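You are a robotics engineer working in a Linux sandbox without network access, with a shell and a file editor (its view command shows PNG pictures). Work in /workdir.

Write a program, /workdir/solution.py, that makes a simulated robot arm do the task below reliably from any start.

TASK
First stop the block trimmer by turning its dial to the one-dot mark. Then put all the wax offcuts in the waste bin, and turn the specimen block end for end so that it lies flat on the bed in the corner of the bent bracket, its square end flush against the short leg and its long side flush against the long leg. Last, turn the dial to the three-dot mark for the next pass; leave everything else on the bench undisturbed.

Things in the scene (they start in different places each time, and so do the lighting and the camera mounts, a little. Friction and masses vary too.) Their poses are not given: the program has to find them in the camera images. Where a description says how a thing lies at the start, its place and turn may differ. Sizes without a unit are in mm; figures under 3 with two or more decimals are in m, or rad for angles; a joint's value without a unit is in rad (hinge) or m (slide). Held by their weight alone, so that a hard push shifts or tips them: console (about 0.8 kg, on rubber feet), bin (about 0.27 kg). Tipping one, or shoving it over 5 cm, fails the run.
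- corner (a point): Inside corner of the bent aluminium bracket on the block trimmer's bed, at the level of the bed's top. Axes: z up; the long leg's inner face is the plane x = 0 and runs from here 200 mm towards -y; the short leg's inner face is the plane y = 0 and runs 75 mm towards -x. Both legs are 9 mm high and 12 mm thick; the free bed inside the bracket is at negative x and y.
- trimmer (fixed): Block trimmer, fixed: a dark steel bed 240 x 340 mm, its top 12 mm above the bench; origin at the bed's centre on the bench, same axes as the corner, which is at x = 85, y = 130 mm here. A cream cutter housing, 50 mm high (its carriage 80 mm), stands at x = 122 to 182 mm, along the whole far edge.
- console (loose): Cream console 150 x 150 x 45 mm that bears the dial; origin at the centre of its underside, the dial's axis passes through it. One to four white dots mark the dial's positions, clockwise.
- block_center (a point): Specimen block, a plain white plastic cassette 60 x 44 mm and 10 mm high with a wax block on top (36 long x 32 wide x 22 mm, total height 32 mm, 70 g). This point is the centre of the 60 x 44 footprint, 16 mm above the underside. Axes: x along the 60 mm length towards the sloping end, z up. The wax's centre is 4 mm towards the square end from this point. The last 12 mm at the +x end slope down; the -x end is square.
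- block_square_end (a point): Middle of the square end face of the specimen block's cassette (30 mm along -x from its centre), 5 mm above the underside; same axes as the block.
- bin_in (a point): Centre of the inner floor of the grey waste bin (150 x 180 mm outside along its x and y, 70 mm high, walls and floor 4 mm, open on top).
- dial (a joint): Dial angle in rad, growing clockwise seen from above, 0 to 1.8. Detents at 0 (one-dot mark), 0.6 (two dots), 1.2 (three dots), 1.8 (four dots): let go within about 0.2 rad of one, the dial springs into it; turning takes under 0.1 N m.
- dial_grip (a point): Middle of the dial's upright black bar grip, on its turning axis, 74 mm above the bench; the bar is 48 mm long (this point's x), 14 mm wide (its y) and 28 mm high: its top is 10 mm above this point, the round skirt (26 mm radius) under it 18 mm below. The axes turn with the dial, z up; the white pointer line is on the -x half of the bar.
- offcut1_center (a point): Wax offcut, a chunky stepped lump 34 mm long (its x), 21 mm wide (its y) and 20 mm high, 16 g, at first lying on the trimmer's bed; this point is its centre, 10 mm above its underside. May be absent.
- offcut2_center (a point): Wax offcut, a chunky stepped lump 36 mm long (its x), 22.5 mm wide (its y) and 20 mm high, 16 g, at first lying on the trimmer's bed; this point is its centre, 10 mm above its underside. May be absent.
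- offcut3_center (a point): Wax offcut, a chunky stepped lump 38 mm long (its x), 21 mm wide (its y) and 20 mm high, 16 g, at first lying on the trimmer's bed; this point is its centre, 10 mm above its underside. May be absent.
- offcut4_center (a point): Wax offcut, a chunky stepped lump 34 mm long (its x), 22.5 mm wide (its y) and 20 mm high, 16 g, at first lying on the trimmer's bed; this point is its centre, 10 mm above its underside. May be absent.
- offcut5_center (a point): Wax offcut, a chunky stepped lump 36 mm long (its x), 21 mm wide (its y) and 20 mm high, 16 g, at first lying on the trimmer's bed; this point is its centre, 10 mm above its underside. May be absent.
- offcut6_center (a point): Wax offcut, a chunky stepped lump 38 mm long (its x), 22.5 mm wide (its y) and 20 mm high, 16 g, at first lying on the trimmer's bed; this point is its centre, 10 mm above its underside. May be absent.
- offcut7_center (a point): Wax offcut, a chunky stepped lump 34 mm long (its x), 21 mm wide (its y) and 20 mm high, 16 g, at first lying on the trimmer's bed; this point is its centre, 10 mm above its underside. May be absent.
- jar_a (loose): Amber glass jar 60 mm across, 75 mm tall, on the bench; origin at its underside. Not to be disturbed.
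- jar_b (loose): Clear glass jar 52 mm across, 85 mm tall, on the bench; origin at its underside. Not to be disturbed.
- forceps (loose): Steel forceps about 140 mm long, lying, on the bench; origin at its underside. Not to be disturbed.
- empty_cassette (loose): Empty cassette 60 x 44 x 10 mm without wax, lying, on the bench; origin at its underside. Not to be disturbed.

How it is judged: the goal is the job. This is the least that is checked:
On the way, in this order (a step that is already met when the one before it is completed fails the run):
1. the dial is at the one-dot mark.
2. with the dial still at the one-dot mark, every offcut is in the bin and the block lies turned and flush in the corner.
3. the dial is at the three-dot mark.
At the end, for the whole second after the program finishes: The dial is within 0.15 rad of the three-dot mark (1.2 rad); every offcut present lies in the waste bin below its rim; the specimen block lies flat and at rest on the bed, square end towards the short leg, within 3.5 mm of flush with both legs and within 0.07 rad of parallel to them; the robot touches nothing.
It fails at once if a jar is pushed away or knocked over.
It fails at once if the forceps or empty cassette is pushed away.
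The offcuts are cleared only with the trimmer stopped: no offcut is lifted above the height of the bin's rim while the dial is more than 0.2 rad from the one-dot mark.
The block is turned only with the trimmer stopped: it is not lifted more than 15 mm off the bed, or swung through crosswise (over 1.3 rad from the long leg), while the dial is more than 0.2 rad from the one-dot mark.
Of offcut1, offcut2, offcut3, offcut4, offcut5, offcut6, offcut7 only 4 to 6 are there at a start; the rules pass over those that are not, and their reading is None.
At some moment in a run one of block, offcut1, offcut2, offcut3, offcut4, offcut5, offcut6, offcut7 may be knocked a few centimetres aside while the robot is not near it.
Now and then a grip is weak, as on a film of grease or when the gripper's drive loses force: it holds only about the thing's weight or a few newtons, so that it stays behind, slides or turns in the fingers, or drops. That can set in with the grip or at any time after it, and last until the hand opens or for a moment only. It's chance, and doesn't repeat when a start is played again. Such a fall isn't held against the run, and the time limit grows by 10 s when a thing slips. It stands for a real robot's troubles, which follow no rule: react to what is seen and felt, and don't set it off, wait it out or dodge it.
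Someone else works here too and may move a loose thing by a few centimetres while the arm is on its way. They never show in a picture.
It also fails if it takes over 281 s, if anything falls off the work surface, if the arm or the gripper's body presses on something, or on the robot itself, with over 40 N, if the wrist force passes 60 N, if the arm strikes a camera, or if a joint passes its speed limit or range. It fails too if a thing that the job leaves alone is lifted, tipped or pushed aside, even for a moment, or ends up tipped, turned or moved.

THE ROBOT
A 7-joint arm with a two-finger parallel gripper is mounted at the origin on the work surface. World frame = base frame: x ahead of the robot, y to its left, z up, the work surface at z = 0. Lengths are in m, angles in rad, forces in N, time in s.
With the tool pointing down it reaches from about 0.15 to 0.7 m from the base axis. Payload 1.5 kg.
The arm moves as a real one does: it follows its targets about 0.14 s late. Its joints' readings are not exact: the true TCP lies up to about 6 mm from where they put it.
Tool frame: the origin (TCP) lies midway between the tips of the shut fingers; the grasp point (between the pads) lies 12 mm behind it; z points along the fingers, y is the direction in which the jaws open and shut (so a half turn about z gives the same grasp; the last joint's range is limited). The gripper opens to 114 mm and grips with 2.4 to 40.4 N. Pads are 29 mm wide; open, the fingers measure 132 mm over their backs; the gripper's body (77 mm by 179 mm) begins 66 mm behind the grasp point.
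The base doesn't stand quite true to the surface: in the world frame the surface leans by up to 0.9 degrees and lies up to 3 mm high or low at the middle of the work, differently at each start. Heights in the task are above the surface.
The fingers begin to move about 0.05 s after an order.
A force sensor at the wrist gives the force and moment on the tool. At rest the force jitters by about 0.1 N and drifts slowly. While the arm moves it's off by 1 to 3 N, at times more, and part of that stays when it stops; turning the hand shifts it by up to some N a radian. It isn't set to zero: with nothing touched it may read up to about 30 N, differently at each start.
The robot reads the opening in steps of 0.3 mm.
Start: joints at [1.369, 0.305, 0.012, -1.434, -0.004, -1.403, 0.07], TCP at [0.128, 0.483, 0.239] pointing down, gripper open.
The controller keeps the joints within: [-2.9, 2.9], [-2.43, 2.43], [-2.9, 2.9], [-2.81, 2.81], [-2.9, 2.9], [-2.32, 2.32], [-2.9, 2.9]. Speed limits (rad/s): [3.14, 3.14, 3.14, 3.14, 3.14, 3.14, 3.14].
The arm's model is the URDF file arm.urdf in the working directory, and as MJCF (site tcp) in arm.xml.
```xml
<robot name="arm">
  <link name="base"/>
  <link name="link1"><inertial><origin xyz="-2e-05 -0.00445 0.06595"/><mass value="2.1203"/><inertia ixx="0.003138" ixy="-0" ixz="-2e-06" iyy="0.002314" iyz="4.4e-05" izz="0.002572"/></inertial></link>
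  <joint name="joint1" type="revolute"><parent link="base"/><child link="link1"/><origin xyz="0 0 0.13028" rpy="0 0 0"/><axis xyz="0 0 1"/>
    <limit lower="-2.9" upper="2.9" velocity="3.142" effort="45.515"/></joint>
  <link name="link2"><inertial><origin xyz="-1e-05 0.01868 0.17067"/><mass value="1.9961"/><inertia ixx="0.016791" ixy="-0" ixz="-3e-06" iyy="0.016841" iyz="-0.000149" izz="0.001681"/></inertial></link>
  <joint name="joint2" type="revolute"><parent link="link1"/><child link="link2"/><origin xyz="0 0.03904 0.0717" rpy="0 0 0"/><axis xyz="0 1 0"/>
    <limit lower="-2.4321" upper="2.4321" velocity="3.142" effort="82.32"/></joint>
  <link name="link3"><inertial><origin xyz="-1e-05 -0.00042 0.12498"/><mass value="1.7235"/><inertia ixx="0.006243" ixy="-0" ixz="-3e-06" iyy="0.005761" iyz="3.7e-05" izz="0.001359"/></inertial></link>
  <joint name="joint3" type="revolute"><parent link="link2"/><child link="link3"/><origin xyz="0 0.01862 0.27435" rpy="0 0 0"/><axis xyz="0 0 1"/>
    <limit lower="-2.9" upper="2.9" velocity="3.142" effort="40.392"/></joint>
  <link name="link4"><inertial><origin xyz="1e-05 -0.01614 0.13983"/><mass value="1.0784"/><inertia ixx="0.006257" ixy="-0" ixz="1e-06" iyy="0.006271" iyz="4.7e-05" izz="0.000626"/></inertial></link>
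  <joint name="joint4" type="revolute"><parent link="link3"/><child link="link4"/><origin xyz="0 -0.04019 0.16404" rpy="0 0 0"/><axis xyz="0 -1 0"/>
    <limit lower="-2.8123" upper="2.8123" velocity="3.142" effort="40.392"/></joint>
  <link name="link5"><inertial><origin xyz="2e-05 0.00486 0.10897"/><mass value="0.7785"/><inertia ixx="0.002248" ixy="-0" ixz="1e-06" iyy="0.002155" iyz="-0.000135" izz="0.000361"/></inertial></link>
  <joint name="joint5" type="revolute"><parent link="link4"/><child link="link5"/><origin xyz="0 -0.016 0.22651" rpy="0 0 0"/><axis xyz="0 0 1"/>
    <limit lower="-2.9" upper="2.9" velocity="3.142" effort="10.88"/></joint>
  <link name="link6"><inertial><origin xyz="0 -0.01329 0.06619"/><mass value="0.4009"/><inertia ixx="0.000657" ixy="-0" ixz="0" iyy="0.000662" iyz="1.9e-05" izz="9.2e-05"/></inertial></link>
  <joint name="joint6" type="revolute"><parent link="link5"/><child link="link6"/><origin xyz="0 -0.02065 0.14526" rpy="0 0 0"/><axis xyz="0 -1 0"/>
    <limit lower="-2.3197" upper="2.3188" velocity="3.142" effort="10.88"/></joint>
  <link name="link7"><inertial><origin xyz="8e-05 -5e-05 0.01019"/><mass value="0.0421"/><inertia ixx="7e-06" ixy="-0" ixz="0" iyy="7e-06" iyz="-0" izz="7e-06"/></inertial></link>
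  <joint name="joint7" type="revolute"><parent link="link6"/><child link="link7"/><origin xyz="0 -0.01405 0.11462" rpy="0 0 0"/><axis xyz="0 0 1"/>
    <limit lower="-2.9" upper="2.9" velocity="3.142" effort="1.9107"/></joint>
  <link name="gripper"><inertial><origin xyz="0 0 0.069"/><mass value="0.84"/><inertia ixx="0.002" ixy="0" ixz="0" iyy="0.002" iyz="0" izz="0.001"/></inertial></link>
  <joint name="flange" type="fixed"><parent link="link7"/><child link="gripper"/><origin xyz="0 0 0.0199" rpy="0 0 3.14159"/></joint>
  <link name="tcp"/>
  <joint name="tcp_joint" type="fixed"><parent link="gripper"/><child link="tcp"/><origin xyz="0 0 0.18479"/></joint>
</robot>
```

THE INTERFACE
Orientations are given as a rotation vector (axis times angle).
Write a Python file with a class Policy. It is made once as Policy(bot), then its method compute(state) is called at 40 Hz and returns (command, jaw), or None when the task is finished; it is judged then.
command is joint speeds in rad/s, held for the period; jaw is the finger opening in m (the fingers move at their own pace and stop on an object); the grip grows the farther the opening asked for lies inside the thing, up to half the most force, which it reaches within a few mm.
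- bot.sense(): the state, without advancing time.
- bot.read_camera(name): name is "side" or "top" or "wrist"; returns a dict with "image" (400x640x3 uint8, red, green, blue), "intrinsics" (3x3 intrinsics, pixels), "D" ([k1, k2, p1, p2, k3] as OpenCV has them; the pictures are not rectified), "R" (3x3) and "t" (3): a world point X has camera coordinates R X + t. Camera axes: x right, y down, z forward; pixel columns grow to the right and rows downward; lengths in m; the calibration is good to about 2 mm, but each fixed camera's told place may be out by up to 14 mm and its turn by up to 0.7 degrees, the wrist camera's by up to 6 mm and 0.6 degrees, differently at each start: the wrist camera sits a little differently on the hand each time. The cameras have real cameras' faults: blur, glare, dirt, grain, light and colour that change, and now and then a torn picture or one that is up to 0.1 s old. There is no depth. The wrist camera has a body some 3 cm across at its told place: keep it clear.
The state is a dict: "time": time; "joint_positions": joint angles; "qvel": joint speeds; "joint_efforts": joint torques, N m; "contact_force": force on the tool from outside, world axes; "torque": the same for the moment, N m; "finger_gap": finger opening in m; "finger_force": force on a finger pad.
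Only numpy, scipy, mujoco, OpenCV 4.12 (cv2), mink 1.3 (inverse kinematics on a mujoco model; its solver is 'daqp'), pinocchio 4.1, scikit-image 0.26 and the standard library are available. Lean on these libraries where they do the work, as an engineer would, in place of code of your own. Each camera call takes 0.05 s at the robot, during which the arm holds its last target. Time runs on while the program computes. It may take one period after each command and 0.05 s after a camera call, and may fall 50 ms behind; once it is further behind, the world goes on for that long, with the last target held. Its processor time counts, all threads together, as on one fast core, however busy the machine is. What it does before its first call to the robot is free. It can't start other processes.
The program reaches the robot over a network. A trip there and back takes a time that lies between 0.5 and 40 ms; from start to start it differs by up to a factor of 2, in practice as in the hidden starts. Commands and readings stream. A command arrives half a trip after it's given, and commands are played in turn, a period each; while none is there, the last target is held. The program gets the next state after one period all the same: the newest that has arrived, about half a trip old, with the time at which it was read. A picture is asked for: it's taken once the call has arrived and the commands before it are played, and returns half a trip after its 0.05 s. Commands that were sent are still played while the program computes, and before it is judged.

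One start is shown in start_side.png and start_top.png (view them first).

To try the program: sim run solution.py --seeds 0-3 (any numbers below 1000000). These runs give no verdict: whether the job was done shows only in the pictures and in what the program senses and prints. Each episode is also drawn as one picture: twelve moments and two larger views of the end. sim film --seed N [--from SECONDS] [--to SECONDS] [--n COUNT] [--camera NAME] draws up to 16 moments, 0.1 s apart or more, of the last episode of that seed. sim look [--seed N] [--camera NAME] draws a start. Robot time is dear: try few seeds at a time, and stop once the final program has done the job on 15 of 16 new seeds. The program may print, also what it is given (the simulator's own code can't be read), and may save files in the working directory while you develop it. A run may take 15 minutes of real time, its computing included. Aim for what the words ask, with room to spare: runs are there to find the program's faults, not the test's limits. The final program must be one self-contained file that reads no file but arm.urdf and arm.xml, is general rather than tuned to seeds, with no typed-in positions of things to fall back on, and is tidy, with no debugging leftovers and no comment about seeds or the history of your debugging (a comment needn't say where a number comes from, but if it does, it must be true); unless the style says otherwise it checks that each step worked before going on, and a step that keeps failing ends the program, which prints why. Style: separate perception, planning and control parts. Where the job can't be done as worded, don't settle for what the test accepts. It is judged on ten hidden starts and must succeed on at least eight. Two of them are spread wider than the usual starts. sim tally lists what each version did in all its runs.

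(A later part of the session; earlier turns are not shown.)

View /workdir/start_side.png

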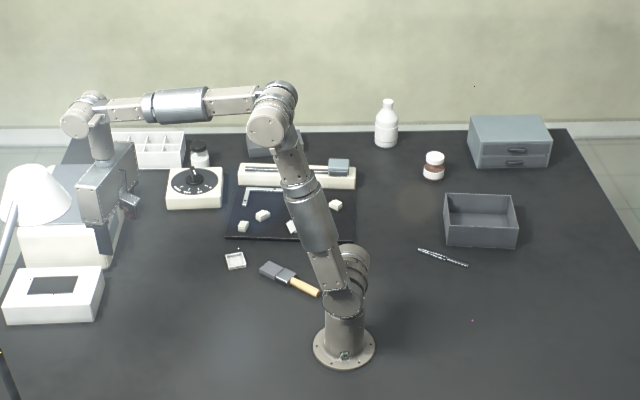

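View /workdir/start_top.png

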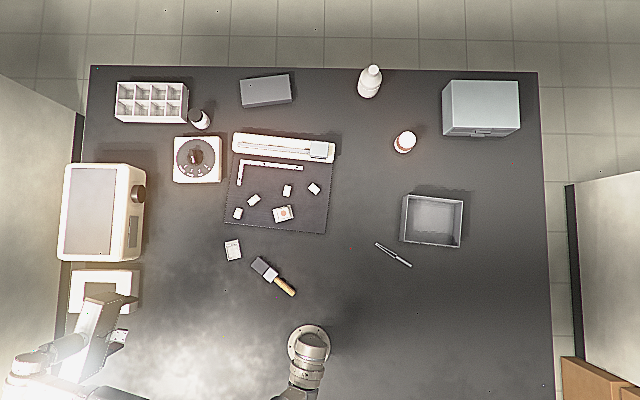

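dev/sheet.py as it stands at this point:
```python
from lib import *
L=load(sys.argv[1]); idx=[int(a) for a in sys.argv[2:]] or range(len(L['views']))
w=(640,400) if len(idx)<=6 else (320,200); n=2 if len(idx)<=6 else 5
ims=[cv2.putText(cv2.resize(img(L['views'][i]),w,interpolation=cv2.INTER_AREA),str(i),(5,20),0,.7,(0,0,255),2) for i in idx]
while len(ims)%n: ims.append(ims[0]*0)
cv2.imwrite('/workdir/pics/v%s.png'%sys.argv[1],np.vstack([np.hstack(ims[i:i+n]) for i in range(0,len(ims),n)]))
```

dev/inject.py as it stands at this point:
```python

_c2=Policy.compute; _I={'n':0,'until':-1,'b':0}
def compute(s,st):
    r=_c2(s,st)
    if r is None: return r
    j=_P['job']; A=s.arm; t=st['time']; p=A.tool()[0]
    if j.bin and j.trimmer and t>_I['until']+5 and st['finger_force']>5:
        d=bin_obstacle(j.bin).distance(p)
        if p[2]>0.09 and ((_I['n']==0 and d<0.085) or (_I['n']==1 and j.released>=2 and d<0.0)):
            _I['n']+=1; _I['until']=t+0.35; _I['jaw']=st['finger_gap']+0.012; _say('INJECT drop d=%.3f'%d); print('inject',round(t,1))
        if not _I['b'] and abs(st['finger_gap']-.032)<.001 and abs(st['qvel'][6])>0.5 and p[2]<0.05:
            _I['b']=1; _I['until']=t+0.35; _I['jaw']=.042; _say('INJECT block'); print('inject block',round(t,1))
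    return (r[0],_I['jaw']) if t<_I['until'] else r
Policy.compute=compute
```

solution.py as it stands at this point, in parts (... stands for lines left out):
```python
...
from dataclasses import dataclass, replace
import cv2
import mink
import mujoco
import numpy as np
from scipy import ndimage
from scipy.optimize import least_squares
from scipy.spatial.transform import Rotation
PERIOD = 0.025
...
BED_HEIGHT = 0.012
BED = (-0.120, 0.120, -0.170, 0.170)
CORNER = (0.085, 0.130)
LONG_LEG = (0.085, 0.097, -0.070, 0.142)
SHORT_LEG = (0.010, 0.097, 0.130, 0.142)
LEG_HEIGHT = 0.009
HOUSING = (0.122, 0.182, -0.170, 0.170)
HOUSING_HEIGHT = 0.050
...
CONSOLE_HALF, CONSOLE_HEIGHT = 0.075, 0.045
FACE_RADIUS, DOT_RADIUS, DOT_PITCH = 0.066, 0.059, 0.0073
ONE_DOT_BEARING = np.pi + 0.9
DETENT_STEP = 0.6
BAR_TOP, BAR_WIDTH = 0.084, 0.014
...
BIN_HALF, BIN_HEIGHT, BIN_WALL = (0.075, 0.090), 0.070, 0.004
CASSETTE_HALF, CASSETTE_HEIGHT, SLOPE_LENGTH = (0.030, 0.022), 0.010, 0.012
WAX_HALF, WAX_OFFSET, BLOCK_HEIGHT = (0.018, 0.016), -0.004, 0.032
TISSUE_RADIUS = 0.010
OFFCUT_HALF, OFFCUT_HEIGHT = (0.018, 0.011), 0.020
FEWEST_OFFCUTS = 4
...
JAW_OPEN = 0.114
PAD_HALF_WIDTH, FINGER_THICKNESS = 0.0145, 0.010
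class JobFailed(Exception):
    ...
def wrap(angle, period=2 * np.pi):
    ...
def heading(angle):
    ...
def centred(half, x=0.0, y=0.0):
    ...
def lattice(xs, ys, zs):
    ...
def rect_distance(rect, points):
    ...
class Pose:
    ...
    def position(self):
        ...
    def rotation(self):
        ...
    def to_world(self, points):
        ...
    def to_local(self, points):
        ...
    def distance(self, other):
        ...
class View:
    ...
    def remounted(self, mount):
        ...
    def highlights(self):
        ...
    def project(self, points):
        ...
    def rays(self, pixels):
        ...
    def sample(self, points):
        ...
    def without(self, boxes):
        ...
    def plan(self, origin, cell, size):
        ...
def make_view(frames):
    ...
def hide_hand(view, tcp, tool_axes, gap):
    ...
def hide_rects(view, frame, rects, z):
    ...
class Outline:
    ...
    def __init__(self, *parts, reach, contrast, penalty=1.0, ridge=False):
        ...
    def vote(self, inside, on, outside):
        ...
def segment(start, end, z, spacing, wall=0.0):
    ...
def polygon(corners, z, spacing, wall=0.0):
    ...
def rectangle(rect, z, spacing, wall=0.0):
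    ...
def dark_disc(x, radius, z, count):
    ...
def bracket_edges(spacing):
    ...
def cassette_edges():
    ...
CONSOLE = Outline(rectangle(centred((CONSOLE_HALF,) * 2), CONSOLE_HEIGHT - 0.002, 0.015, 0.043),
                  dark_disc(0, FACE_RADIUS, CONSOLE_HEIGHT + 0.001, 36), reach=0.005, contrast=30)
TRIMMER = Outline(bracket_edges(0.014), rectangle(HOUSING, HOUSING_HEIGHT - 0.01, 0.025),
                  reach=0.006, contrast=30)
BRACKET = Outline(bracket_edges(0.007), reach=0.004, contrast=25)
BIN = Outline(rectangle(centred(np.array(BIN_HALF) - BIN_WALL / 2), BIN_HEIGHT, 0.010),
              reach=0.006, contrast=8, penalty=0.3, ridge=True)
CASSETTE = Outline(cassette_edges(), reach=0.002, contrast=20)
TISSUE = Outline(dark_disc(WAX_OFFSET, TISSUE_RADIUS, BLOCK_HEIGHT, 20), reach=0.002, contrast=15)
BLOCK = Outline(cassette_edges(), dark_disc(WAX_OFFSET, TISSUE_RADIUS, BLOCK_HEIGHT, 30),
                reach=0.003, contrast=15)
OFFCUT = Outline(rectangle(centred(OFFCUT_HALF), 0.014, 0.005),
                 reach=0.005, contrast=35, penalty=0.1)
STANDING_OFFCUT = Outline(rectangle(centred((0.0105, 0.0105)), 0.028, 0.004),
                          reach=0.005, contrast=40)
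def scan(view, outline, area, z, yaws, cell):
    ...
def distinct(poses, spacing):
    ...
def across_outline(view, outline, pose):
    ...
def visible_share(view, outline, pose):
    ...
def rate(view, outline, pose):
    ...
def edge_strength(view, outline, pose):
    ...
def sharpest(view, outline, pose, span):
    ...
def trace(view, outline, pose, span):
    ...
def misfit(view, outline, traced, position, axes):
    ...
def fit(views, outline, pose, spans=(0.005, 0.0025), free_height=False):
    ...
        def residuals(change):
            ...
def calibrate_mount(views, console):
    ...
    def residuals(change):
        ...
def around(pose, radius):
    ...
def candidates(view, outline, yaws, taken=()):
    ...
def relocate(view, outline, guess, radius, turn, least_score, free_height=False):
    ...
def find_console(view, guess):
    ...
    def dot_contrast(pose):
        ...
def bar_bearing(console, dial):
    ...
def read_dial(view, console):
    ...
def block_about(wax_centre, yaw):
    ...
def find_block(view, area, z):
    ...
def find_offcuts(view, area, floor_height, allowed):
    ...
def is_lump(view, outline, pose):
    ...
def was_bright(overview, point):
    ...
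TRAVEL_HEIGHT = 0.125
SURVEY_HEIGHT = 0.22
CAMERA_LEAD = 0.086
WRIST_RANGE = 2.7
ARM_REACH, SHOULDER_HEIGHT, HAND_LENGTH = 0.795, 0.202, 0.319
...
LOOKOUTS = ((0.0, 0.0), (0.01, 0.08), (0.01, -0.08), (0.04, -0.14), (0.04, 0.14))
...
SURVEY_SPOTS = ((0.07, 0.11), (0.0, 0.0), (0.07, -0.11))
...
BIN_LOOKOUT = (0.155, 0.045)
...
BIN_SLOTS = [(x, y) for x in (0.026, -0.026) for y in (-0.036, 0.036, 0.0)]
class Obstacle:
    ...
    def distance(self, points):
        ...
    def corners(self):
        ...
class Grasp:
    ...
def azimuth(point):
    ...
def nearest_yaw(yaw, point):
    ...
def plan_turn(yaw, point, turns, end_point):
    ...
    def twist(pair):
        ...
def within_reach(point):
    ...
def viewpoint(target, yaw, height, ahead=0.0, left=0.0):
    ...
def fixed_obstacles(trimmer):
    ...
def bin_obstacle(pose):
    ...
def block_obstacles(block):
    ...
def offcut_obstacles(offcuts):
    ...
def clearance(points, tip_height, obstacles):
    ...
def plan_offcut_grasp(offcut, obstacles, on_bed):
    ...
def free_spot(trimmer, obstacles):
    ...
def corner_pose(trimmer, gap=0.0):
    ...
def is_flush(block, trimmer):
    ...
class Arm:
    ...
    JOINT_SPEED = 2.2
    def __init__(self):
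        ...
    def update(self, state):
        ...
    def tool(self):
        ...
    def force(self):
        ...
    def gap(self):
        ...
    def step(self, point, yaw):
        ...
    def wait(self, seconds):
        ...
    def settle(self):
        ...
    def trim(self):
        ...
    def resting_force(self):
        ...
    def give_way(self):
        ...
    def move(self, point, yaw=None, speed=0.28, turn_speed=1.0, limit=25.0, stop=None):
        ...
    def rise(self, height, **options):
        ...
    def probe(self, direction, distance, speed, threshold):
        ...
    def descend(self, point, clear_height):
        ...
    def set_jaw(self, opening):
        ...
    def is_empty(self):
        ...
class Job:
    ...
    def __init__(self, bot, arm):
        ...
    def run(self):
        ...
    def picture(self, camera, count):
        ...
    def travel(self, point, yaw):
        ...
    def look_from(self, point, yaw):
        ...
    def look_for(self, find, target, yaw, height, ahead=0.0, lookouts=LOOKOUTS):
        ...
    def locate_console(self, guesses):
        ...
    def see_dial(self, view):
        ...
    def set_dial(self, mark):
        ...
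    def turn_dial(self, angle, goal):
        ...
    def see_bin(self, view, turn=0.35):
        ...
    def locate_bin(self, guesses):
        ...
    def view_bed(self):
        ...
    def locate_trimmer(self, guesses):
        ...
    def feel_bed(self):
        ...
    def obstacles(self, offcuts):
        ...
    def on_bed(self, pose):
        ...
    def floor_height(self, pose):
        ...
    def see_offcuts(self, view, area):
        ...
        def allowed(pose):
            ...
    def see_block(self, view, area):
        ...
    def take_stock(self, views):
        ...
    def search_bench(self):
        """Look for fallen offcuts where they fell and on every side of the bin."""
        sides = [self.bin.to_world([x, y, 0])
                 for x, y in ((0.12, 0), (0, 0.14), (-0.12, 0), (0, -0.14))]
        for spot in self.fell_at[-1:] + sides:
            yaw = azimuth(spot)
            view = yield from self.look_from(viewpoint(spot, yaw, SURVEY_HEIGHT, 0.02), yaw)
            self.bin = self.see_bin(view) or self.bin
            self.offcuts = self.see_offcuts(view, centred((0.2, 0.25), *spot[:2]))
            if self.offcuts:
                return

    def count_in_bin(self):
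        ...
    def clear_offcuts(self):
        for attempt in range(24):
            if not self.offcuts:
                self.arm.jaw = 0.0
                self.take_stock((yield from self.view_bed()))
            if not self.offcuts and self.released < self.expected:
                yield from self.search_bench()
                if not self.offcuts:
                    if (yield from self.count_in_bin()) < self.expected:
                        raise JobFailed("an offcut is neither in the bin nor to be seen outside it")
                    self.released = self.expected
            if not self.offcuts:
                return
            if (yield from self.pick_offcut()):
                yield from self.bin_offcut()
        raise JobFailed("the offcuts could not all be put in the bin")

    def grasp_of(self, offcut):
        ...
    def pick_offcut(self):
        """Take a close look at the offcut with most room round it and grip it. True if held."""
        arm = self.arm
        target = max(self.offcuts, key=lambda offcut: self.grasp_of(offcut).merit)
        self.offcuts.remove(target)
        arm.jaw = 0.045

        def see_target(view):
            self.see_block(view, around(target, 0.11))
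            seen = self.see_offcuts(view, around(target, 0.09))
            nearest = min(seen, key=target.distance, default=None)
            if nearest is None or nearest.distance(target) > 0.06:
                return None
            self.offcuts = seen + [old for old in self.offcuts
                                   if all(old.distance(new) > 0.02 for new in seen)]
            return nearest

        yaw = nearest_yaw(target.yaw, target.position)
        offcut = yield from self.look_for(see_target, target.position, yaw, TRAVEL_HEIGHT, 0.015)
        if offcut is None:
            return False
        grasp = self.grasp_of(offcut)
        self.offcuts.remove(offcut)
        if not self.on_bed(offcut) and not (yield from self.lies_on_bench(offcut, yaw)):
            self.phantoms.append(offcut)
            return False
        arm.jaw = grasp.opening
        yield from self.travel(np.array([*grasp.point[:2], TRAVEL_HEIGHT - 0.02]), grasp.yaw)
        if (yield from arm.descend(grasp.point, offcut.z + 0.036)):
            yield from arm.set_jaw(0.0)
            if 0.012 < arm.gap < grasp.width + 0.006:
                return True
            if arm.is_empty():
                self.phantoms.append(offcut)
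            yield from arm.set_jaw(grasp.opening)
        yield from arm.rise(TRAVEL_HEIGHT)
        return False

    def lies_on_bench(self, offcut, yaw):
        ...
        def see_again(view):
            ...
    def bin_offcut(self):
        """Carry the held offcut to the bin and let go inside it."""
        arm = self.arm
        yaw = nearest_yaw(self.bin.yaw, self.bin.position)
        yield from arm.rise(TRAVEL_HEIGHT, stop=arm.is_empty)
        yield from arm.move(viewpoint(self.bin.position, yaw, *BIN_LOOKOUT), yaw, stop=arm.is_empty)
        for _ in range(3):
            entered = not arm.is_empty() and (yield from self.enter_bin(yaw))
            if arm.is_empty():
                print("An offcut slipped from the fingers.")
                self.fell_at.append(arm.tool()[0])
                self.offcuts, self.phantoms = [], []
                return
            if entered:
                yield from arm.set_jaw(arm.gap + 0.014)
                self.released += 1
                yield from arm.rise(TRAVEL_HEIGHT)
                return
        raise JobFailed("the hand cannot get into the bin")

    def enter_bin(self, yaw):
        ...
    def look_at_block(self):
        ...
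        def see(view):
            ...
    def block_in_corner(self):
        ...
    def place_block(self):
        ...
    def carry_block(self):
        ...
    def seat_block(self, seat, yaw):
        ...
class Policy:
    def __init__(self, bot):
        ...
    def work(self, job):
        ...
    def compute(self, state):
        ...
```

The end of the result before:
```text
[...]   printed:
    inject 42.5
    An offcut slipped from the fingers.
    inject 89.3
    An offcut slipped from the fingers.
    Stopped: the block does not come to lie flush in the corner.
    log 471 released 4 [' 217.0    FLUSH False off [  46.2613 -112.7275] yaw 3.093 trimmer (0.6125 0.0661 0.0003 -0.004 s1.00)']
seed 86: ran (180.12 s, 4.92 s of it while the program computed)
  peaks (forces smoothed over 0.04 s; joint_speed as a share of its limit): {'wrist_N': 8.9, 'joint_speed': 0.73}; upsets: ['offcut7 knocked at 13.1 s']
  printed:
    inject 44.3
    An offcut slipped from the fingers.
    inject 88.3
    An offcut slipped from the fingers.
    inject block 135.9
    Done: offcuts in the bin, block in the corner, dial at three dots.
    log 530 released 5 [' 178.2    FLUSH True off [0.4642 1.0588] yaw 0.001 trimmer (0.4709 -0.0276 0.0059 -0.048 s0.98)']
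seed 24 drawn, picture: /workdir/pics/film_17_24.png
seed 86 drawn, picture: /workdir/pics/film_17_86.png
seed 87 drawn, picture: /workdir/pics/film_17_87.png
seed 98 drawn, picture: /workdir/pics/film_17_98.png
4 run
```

```bash
cd /workdir; sed -n '/place_block/,$p' data/r471.txt | head -70| cut -c1-200; grep -e '> [a-z_]*$' -e INJ data/r104.txt | tr '\n' ' '; python dev/sheet.py 471
```

View /workdir/pics/v471.png

View /workdir/pics/film_17_24.png

```text
 130.2 > place_block
 132.6    find_block V36 -> (0.5632 0.1202 0.0123 1.521 s0.00)
 132.6    see_offcuts V36 -> [(0.5172 0.2198 0.0123 -0.006 s0.72)]
 132.6    FLUSH False off [  46.1728 -112.5028] yaw 3.096 trimmer (0.6125 0.0661 0.0003 -0.004 s1.00)
 132.6 > clear_offcuts
 132.6 > pick_offcut
 134.6    find_block V37 -> (0.5622 0.1215 0.0123 1.514 s0.00)
 134.6    see_offcuts V37 -> []
 136.4    find_block V38 -> (0.5614 0.1231 0.0123 1.516 s0.00)
 136.4    see_offcuts V38 -> []
 138.6    find_block V39 -> (0.5629 0.1198 0.0123 1.516 s0.00)
 138.6    see_offcuts V39 -> []
 140.1    find_block V40 -> (0.5635 0.1191 0.0123 1.520 s0.00)
 140.1    see_offcuts V40 -> []
 142.2    find_block V41 -> None
 142.2    see_offcuts V41 -> []
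 147.1    find_block V44 -> (0.5631 0.1188 0.0123 1.523 s0.00)
 147.1    see_offcuts V44 -> []
 147.1    see_offcuts V44 -> []
 147.1    see_offcuts V44 -> []
 149.2    find_block V45 -> (0.5630 0.1200 0.0123 1.516 s0.00)
 149.2    see_offcuts V45 -> [(0.5169 0.2197 0.0123 -0.004 s0.75)]
 149.2    FLUSH False off [  46.3787 -112.7322] yaw 3.091 trimmer (0.6125 0.0661 0.0003 -0.004 s1.00)
 149.2 > clear_offcuts
 149.2 > pick_offcut
 151.3    find_block V46 -> (0.5622 0.1215 0.0123 1.517 s0.00)
 151.3    see_offcuts V46 -> []
 152.9    find_block V47 -> (0.5616 0.1229 0.0123 1.516 s0.00)
 152.9    see_offcuts V47 -> []
 155.1    find_block V48 -> (0.5630 0.1198 0.0123 1.517 s0.00)
 155.1    see_offcuts V48 -> []
 156.6    find_block V49 -> (0.5634 0.1191 0.0123 1.521 s0.00)
 156.6    see_offcuts V49 -> []
 158.6    find_block V50 -> None
 158.6    see_offcuts V50 -> []
 163.6    find_block V53 -> (0.5632 0.1188 0.0123 1.520 s0.00)
 163.6    see_offcuts V53 -> []
 163.6    see_offcuts V53 -> []
 163.6    see_offcuts V53 -> []
 166.0    find_block V54 -> (0.5630 0.1199 0.0123 1.521 s0.00)
 166.0    see_offcuts V54 -> [(0.5169 0.2197 0.0123 -0.003 s0.73)]
 166.0    FLUSH False off [  46.4262 -112.7202] yaw 3.096 trimmer (0.6125 0.0661 0.0003 -0.004 s1.00)
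 166.0 > clear_offcuts
 166.0 > pick_offcut
 168.0    find_block V55 -> (0.5622 0.1215 0.0123 1.517 s0.00)
 168.0    see_offcuts V55 -> []
 169.8    find_block V56 -> (0.5615 0.1231 0.0123 1.515 s0.00)
 169.8    see_offcuts V56 -> []
 171.9    find_block V57 -> (0.5628 0.1197 0.0123 1.517 s0.00)
 171.9    see_offcuts V57 -> []
 173.7    find_block V58 -> (0.5635 0.1190 0.0123 1.517 s0.00)
 173.7    see_offcuts V58 -> []
 175.8    find_block V59 -> None
 175.8    see_offcuts V59 -> []
 180.7    find_block V62 -> (0.5631 0.1188 0.0123 1.518 s0.00)
 180.7    see_offcuts V62 -> []
 180.7    see_offcuts V62 -> []
 180.7    see_offcuts V62 -> []
 182.9    find_block V63 -> (0.5630 0.1199 0.0123 1.520 s0.00)
 182.9    see_offcuts V63 -> [(0.5168 0.2197 0.0123 -0.006 s0.71)]
 182.9    FLUSH False off [  46.4684 -112.7107] yaw 3.095 trimmer (0.6125 0.0661 0.0003 -0.004 s1.00)
 182.9 > clear_offcuts
 182.9 > pick_offcut
 185.0    find_block V64 -> (0.5622 0.1216 0.0123 1.515 s0.00)
 185.0    see_offcuts V64 -> []
 186.7    find_block V65 -> (0.5615 0.1233 0.0123 1.522 s0.00)
 186.7    see_offcuts V65 -> []
 188.9    find_block V66 -> (0.5629 0.1198 0.0123 1.516 s0.00)
 188.9    see_offcuts V66 -> []
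 190.5    find_block V67 -> (0.5635 0.1192 0.0123 1.521 s0.00)
   0.6 > locate_console   10.4 > set_dial   12.4 > turn_dial   22.5 > locate_bin   25.8 > locate_trimmer   38.6 > clear_offcuts   38.6 > pick_offcut   44.5 > bin_offcut   46.2 INJECT drop d=0.077   56.5 > pick_offcut   63.8 > bin_offcut   70.7 > pick_offcut   77.9 > bin_offcut   85.1 > pick_offcut   92.3 > bin_offcut   94.8 INJECT drop d=-0.000  104.5 > pick_offcut  111.0 > bin_offcut  117.2 > pick_offcut  125.6 > bin_offcut  138.6 > place_block  140.5 > carry_block  144.8 > seat_block  146.8 INJECT block  159.8 > set_dial  162.2 > turn_dial
```

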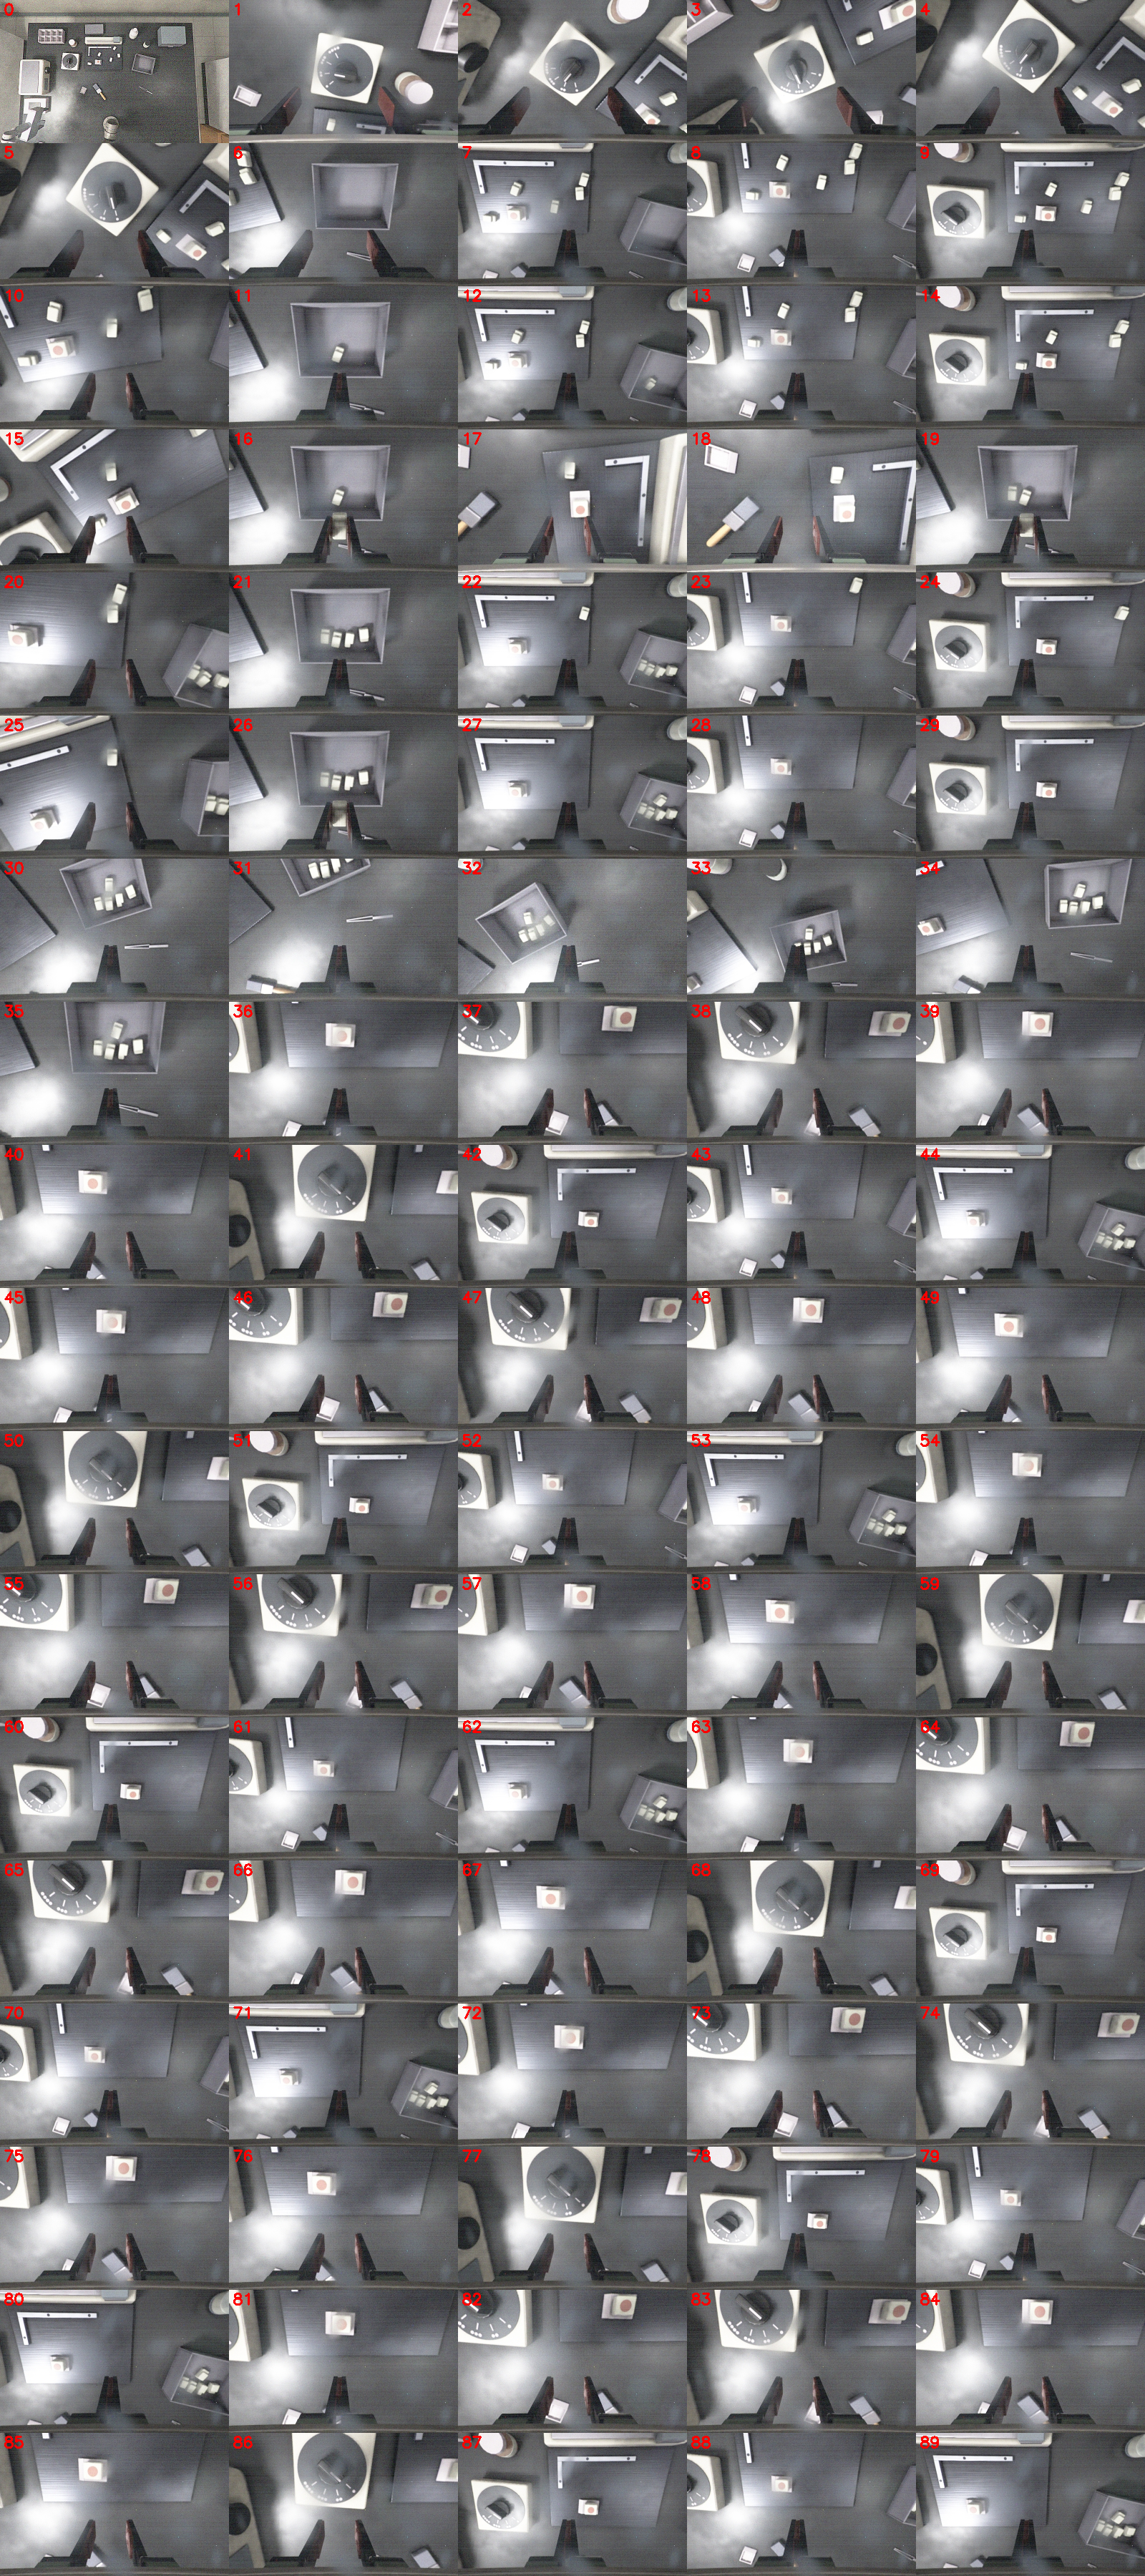

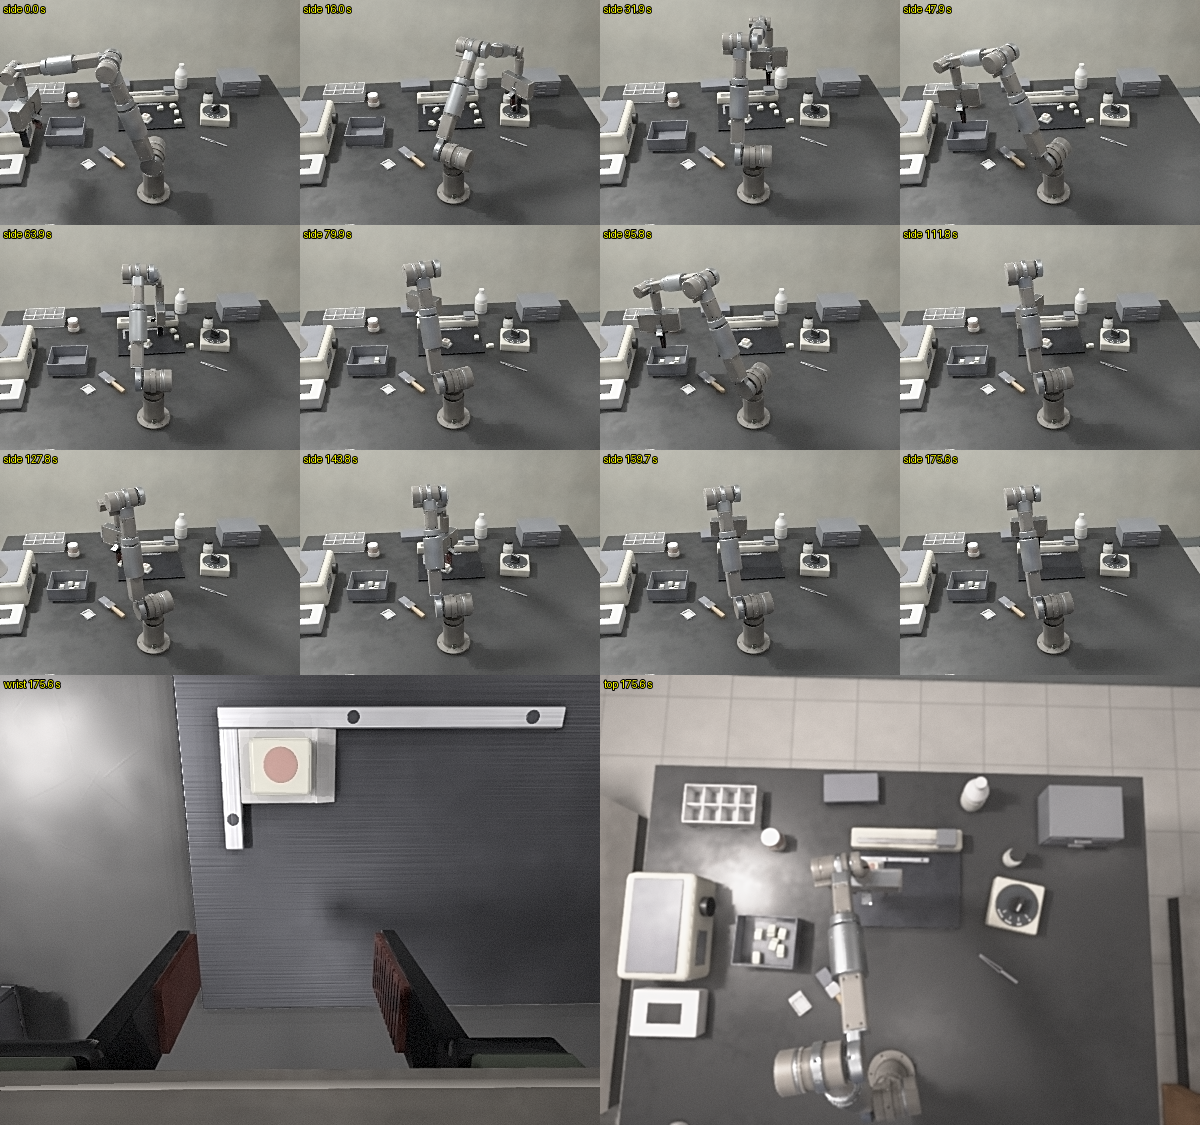

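```bash
cd /workdir; python - <<'E'
s=open('solution.py').read()
def rep(a,b):
    global s
    assert s.count(a)==1,a
    s=s.replace(a,b)
rep('''        if offcut is None:
            return False
''','''        if offcut is None:
            if target.score < 0.9:
                self.phantoms.append(target)
            return False
''')
rep("if not self.offcuts and self.released < self.expected:","if not self.offcuts and (self.fell_at or self.released < self.expected):")
rep('''                    self.released = self.expected
''','''                    self.released, self.fell_at = max(self.released, self.expected), []
''')
rep('''                self.fell_at.append(arm.tool()[0])
''','''                if arm.tool()[0][2] > self.trimmer.z + 0.06 or not self.on_bed(Pose(*arm.point, 0)):
                    self.fell_at.append(arm.tool()[0])
''')
rep("for spot in self.fell_at[-1:] + sides:","for spot in self.fell_at[-2:] + sides:")
rep("for attempt in range(24):","for _ in range(24):")
open('solution.py','w').write(s)
E
sed -i "s/_I\['n'\]==0 and d<0.085/_I['n']==0 and d<0.17/; s/j.released>=2 and d<0.0))/j.released>=2 and d<0.13))/" dev/inject.py
cat solution.py dev/tail.py dev/inject.py > dev/injected.py; sim run dev/injected.py --seeds 87,100,101,102
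```

```text
seed 87: ran (244.97 s, 9.27 s of it while the program computed)
  peaks (forces smoothed over 0.04 s; joint_speed as a share of its limit): {'wrist_N': 5.74, 'joint_speed': 0.61}; upsets: ['offcut1 knocked at 12.4 s', 'bin was moved 30 mm at 20.3 s']
  printed:
    inject 41.9
    An offcut slipped from the fingers.
    inject 89.0
    An offcut slipped from the fingers.
    inject block 217.1
    Done: offcuts in the bin, block in the corner, dial at three dots.
    log 471 released 4 [' 243.0    FLUSH True off [-0.3471  0.9097] yaw -0.001 trimmer (0.6117 0.0689 0.0003 -0.006 s0.99)']
seed 100: ran (189.94 s, 5.8 s of it while the program computed)
  peaks (forces smoothed over 0.04 s; joint_speed as a share of its limit): {'wrist_N': 8.25, 'joint_speed': 0.72}; upsets: ['offcut5 knocked at 8.1 s']
  printed:
    inject 45.0
    An offcut slipped from the fingers.
    inject 84.4
    An offcut slipped from the fingers.
    An offcut slipped from the fingers.
    inject block 164.1
    Done: offcuts in the bin, block in the corner, dial at three dots.
    log 610 released 4 [' 188.1    FLUSH True off [0.5195 0.9271] yaw -0.002 trimmer (0.5659 -0.0438 0.0020 -0.146 s0.99)']
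seed 101: ran (225.97 s, 6.5 s of it while the program computed)
  peaks (forces smoothed over 0.04 s; joint_speed as a share of its limit): {'wrist_N': 13.24, 'joint_speed': 0.72}; upsets: ['offcut1 knocked at 30.4 s']
  printed:
    inject 45.9
    An offcut slipped from the fingers.
    inject 87.1
    An offcut slipped from the fingers.
    An offcut slipped from the fingers.
    Done: offcuts in the bin, block in the corner, dial at three dots.
    log 540 released 6 [' 224.1    FLUSH True off [-0.0569  0.4639] yaw -0.004 trimmer (0.5438 0.0350 0.0018 0.030 s0.96)']
seed 102: ran (234.47 s, 6.89 s of it while the program computed)
  peaks (forces smoothed over 0.04 s; joint_speed as a share of its limit): {'wrist_N': 13.03, 'joint_speed': 0.69}; upsets: ['offcut3 knocked at 10.8 s', 'bin was moved 26 mm at 24.1 s']
  printed:
    inject 46.0
    An offcut slipped from the fingers.
    inject 88.1
    An offcut slipped from the fingers.
    inject block 191.4
    Done: offcuts in the bin, block in the corner, dial at three dots.
    log 682 released 5 [' 232.6    FLUSH True off [-0.0248  1.0553] yaw -0.003 trimmer (0.6260 -0.0991 0.0014 -0.059 s0.97)']
seed 87 drawn, picture: /workdir/pics/film_21_87.png
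seed 100 drawn, picture: /workdir/pics/film_21_100.png
seed 101 drawn, picture: /workdir/pics/film_21_101.png
seed 102 drawn, picture: /workdir/pics/film_21_102.png
4 run
```

```bash
cd /workdir; cat > dev/brief.sh <<'E'
for k in "$@"; do echo "== $k"; grep -e '> [a-z_]*$' -e INJ -e 'set_jaw\[0.0000' -e 'descend.*False' data/r$k.txt | sed -E 's/ +> / /; s/set_jaw.* at \[ *([^]]*)\].*gap ([0-9.]*).*/GRIP(\1 | \2)/; s/descend.*False.*/BLOCKED/' | tr -s ' ' | tr '\n' ';'; echo; done
E
bash dev/brief.sh 471 610 540 682
cat > dev/ends.py <<'E'
import cv2,sys,numpy as np,glob
rows=[]
for f in sys.argv[1:]:
    I=cv2.imread(f)[675:]; w=I[0:260,150:450]; t=cv2.resize(I[100:330,720:1120],(452,260),interpolation=cv2.INTER_CUBIC)
    rows.append(cv2.putText(np.hstack([w,t]),f.split('_')[-1][:-4],(5,250),0,.8,(0,0,255),2))
if len(rows)%2: rows.append(rows[0]*0)
cv2.imwrite('/workdir/pics/ends.png',np.vstack([np.hstack(rows[i:i+2]) for i in range(0,len(rows),2)]))
E
python dev/ends.py pics/film_21_*.png pics/film_17_86.png pics/film_17_98.png
```

View /workdir/pics/ends.png

```text
== 471
 0.5 locate_console; 8.2 set_dial; 10.1 turn_dial; 14.1 GRIP(0.5675 0.3733 0.058 | 0.0138); 18.9 locate_bin; 21.7 locate_trimmer; 34.5 clear_offcuts; 34.5 pick_offcut; 40.6 GRIP(0.5853 -0.0003 0.0168 | 0.0209); 40.6 bin_offcut; 41.9 INJECT drop d=0.170; 52.1 pick_offcut; 58.5 GRIP(0.6352 0.1071 0.0169 | 0.0209); 58.5 bin_offcut; 65.0 pick_offcut; 74.3 GRIP(0.5463 0.1992 0.0168 | 0.0209); 74.3 bin_offcut; 81.1 pick_offcut; 87.7 GRIP(0.6153 -0.0707 0.0169 | 0.0399); 87.7 bin_offcut; 89.0 INJECT drop d=0.122; 99.1 pick_offcut; 105.5 GRIP(0.6619 -0.0854 0.0169 | 0.0209); 105.5 bin_offcut; 117.1 search_bench; 120.1 pick_offcut; 134.3 search_bench; 137.4 pick_offcut; 149.5 search_bench; 159.1 pick_offcut; 177.7 search_bench; 189.5 count_in_bin; 191.3 place_block; 193.6 clear_offcuts; 193.6 pick_offcut; 210.2 carry_block; 215.0 GRIP(0.5627 0.116 0.0279 | 0.0319); 215.0 seat_block; 217.1 INJECT block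; 229.9 set_dial; 232.1 turn_dial; 236.1 GRIP(0.5671 0.374 0.0607 | 0.0138);
== 610
 0.5 locate_console; 8.4 set_dial; 10.3 turn_dial; 14.3 GRIP(0.5156 0.4107 0.069 | 0.0138); 19.2 locate_bin; 22.6 locate_trimmer; 34.7 clear_offcuts; 34.7 pick_offcut; 43.5 GRIP(0.5163 -0.0751 0.0188 | 0.0209); 43.5 bin_offcut; 45.0 INJECT drop d=0.167; 50.5 pick_offcut; 57.6 GRIP(0.5529 -0.16 0.0187 | 0.0209); 57.6 bin_offcut; 63.7 pick_offcut; 70.2 GRIP(0.5638 0.0514 0.0186 | 0.0224); 70.2 bin_offcut; 76.7 pick_offcut; 83.0 GRIP(0.5767 -0.0694 0.0187 | 0.0224); 83.0 bin_offcut; 84.4 INJECT drop d=0.119; 93.8 pick_offcut; 101.9 GRIP(0.4811 -0.2642 0.0108 | 0.0200); 101.9 bin_offcut; 107.8 pick_offcut; 116.2 GRIP(0.4755 -0.2614 0.0108 | 0.0200); 116.2 bin_offcut; 122.0 pick_offcut; 130.7 GRIP(0.4157 -0.2714 0.0105 | 0.0356); 130.7 bin_offcut; 142.2 search_bench; 154.5 count_in_bin; 156.2 place_block; 158.3 carry_block; 162.3 GRIP(0.5097 0.0113 0.0297 | 0.0319); 162.3 seat_block; 164.1 INJECT block; 174.9 set_dial; 176.8 turn_dial; 180.8 GRIP(0.5153 0.4109 0.067 | 0.0138);
== 540
 0.5 locate_console; 9.8 set_dial; 11.8 turn_dial; 15.7 GRIP(0.5187 -0.4249 0.0715 | 0.0138); 21.0 locate_bin; 24.6 locate_trimmer; 37.8 clear_offcuts; 37.8 pick_offcut; 44.1 GRIP(0.5586 -0.0891 0.0184 | 0.0209); 44.1 bin_offcut; 45.9 INJECT drop d=0.169; 52.4 pick_offcut; 59.3 GRIP(0.5842 0.0229 0.0184 | 0.0209); 59.3 bin_offcut; 66.0 pick_offcut; 72.6 GRIP(0.5889 0.1131 0.0184 | 0.0224); 72.6 bin_offcut; 79.3 pick_offcut; 85.9 GRIP(0.4236 0.1368 0.0185 | 0.0209); 85.9 bin_offcut; 87.1 INJECT drop d=0.126; 97.6 pick_offcut; 104.2 GRIP(0.5002 -0.1009 0.0184 | 0.0224); 104.2 bin_offcut; 111.1 pick_offcut; 117.6 GRIP(0.6249 -0.0719 0.0185 | 0.0209); 117.6 bin_offcut; 124.6 pick_offcut; 132.0 GRIP(0.3812 0.2111 0.0101 | 0.0196); 132.0 bin_offcut; 138.2 pick_offcut; 149.1 GRIP(0.3761 0.2094 0.0102 | 0.0196); 149.1 bin_offcut; 155.9 pick_offcut; 163.2 GRIP(0.4199 0.2562 0.0102 | 0.0196); 163.2 bin_offcut; 175.1 search_bench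; 187.8 count_in_bin; 189.7 place_block; 192.1 carry_block; 197.0 GRIP(0.5008 0.0653 0.0295 | 0.0319); 197.0 seat_block; 209.4 set_dial; 212.1 turn_dial; 216.5 GRIP(0.5191 -0.4233 0.0683 | 0.0141);
== 682
 0.5 locate_console; 10.6 set_dial; 12.5 turn_dial; 16.5 GRIP(0.4711 -0.3954 0.0587 | 0.0138); 22.3 locate_bin; 25.4 locate_trimmer; 38.1 clear_offcuts; 38.1 pick_offcut; 44.5 GRIP(0.5789 -0.0402 0.018 | 0.0209); 44.5 bin_offcut; 46.0 INJECT drop d=0.169; 52.6 pick_offcut; 59.2 GRIP(0.6681 -0.2423 0.018 | 0.0224); 59.2 bin_offcut; 66.3 pick_offcut; 72.9 GRIP(0.6698 -0.0327 0.018 | 0.0209); 72.9 bin_offcut; 79.3 pick_offcut; 86.1 GRIP(0.6546 -0.188 0.018 | 0.0224); 86.1 bin_offcut; 88.1 INJECT drop d=0.124; 95.0 pick_offcut; 102.0 GRIP(0.6055 -0.1843 0.018 | 0.0209); 102.0 bin_offcut; 114.7 search_bench; 117.7 pick_offcut; 124.9 BLOCKED; 131.4 search_bench; 134.3 pick_offcut; 142.5 GRIP(0.4775 0.1877 0.0099 | 0.0341); 142.5 bin_offcut; 149.1 pick_offcut; 157.4 GRIP(0.4584 0.2143 0.0096 | 0.0359); 157.4 bin_offcut; 169.5 search_bench; 180.3 count_in_bin; 182.3 place_block; 185.1 carry_block; 189.1 GRIP(0.5606 -0.1146 0.029 | 0.0319); 189.1 seat_block; 191.4 INJECT block; 201.8 carry_block; 206.6 GRIP(0.6927 -0.0017 0.0292 | 0.0322); 206.6 seat_block; 218.1 set_dial; 220.6 turn_dial; 225.7 GRIP(0.4701 -0.3953 0.0626 | 0.0138);
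```

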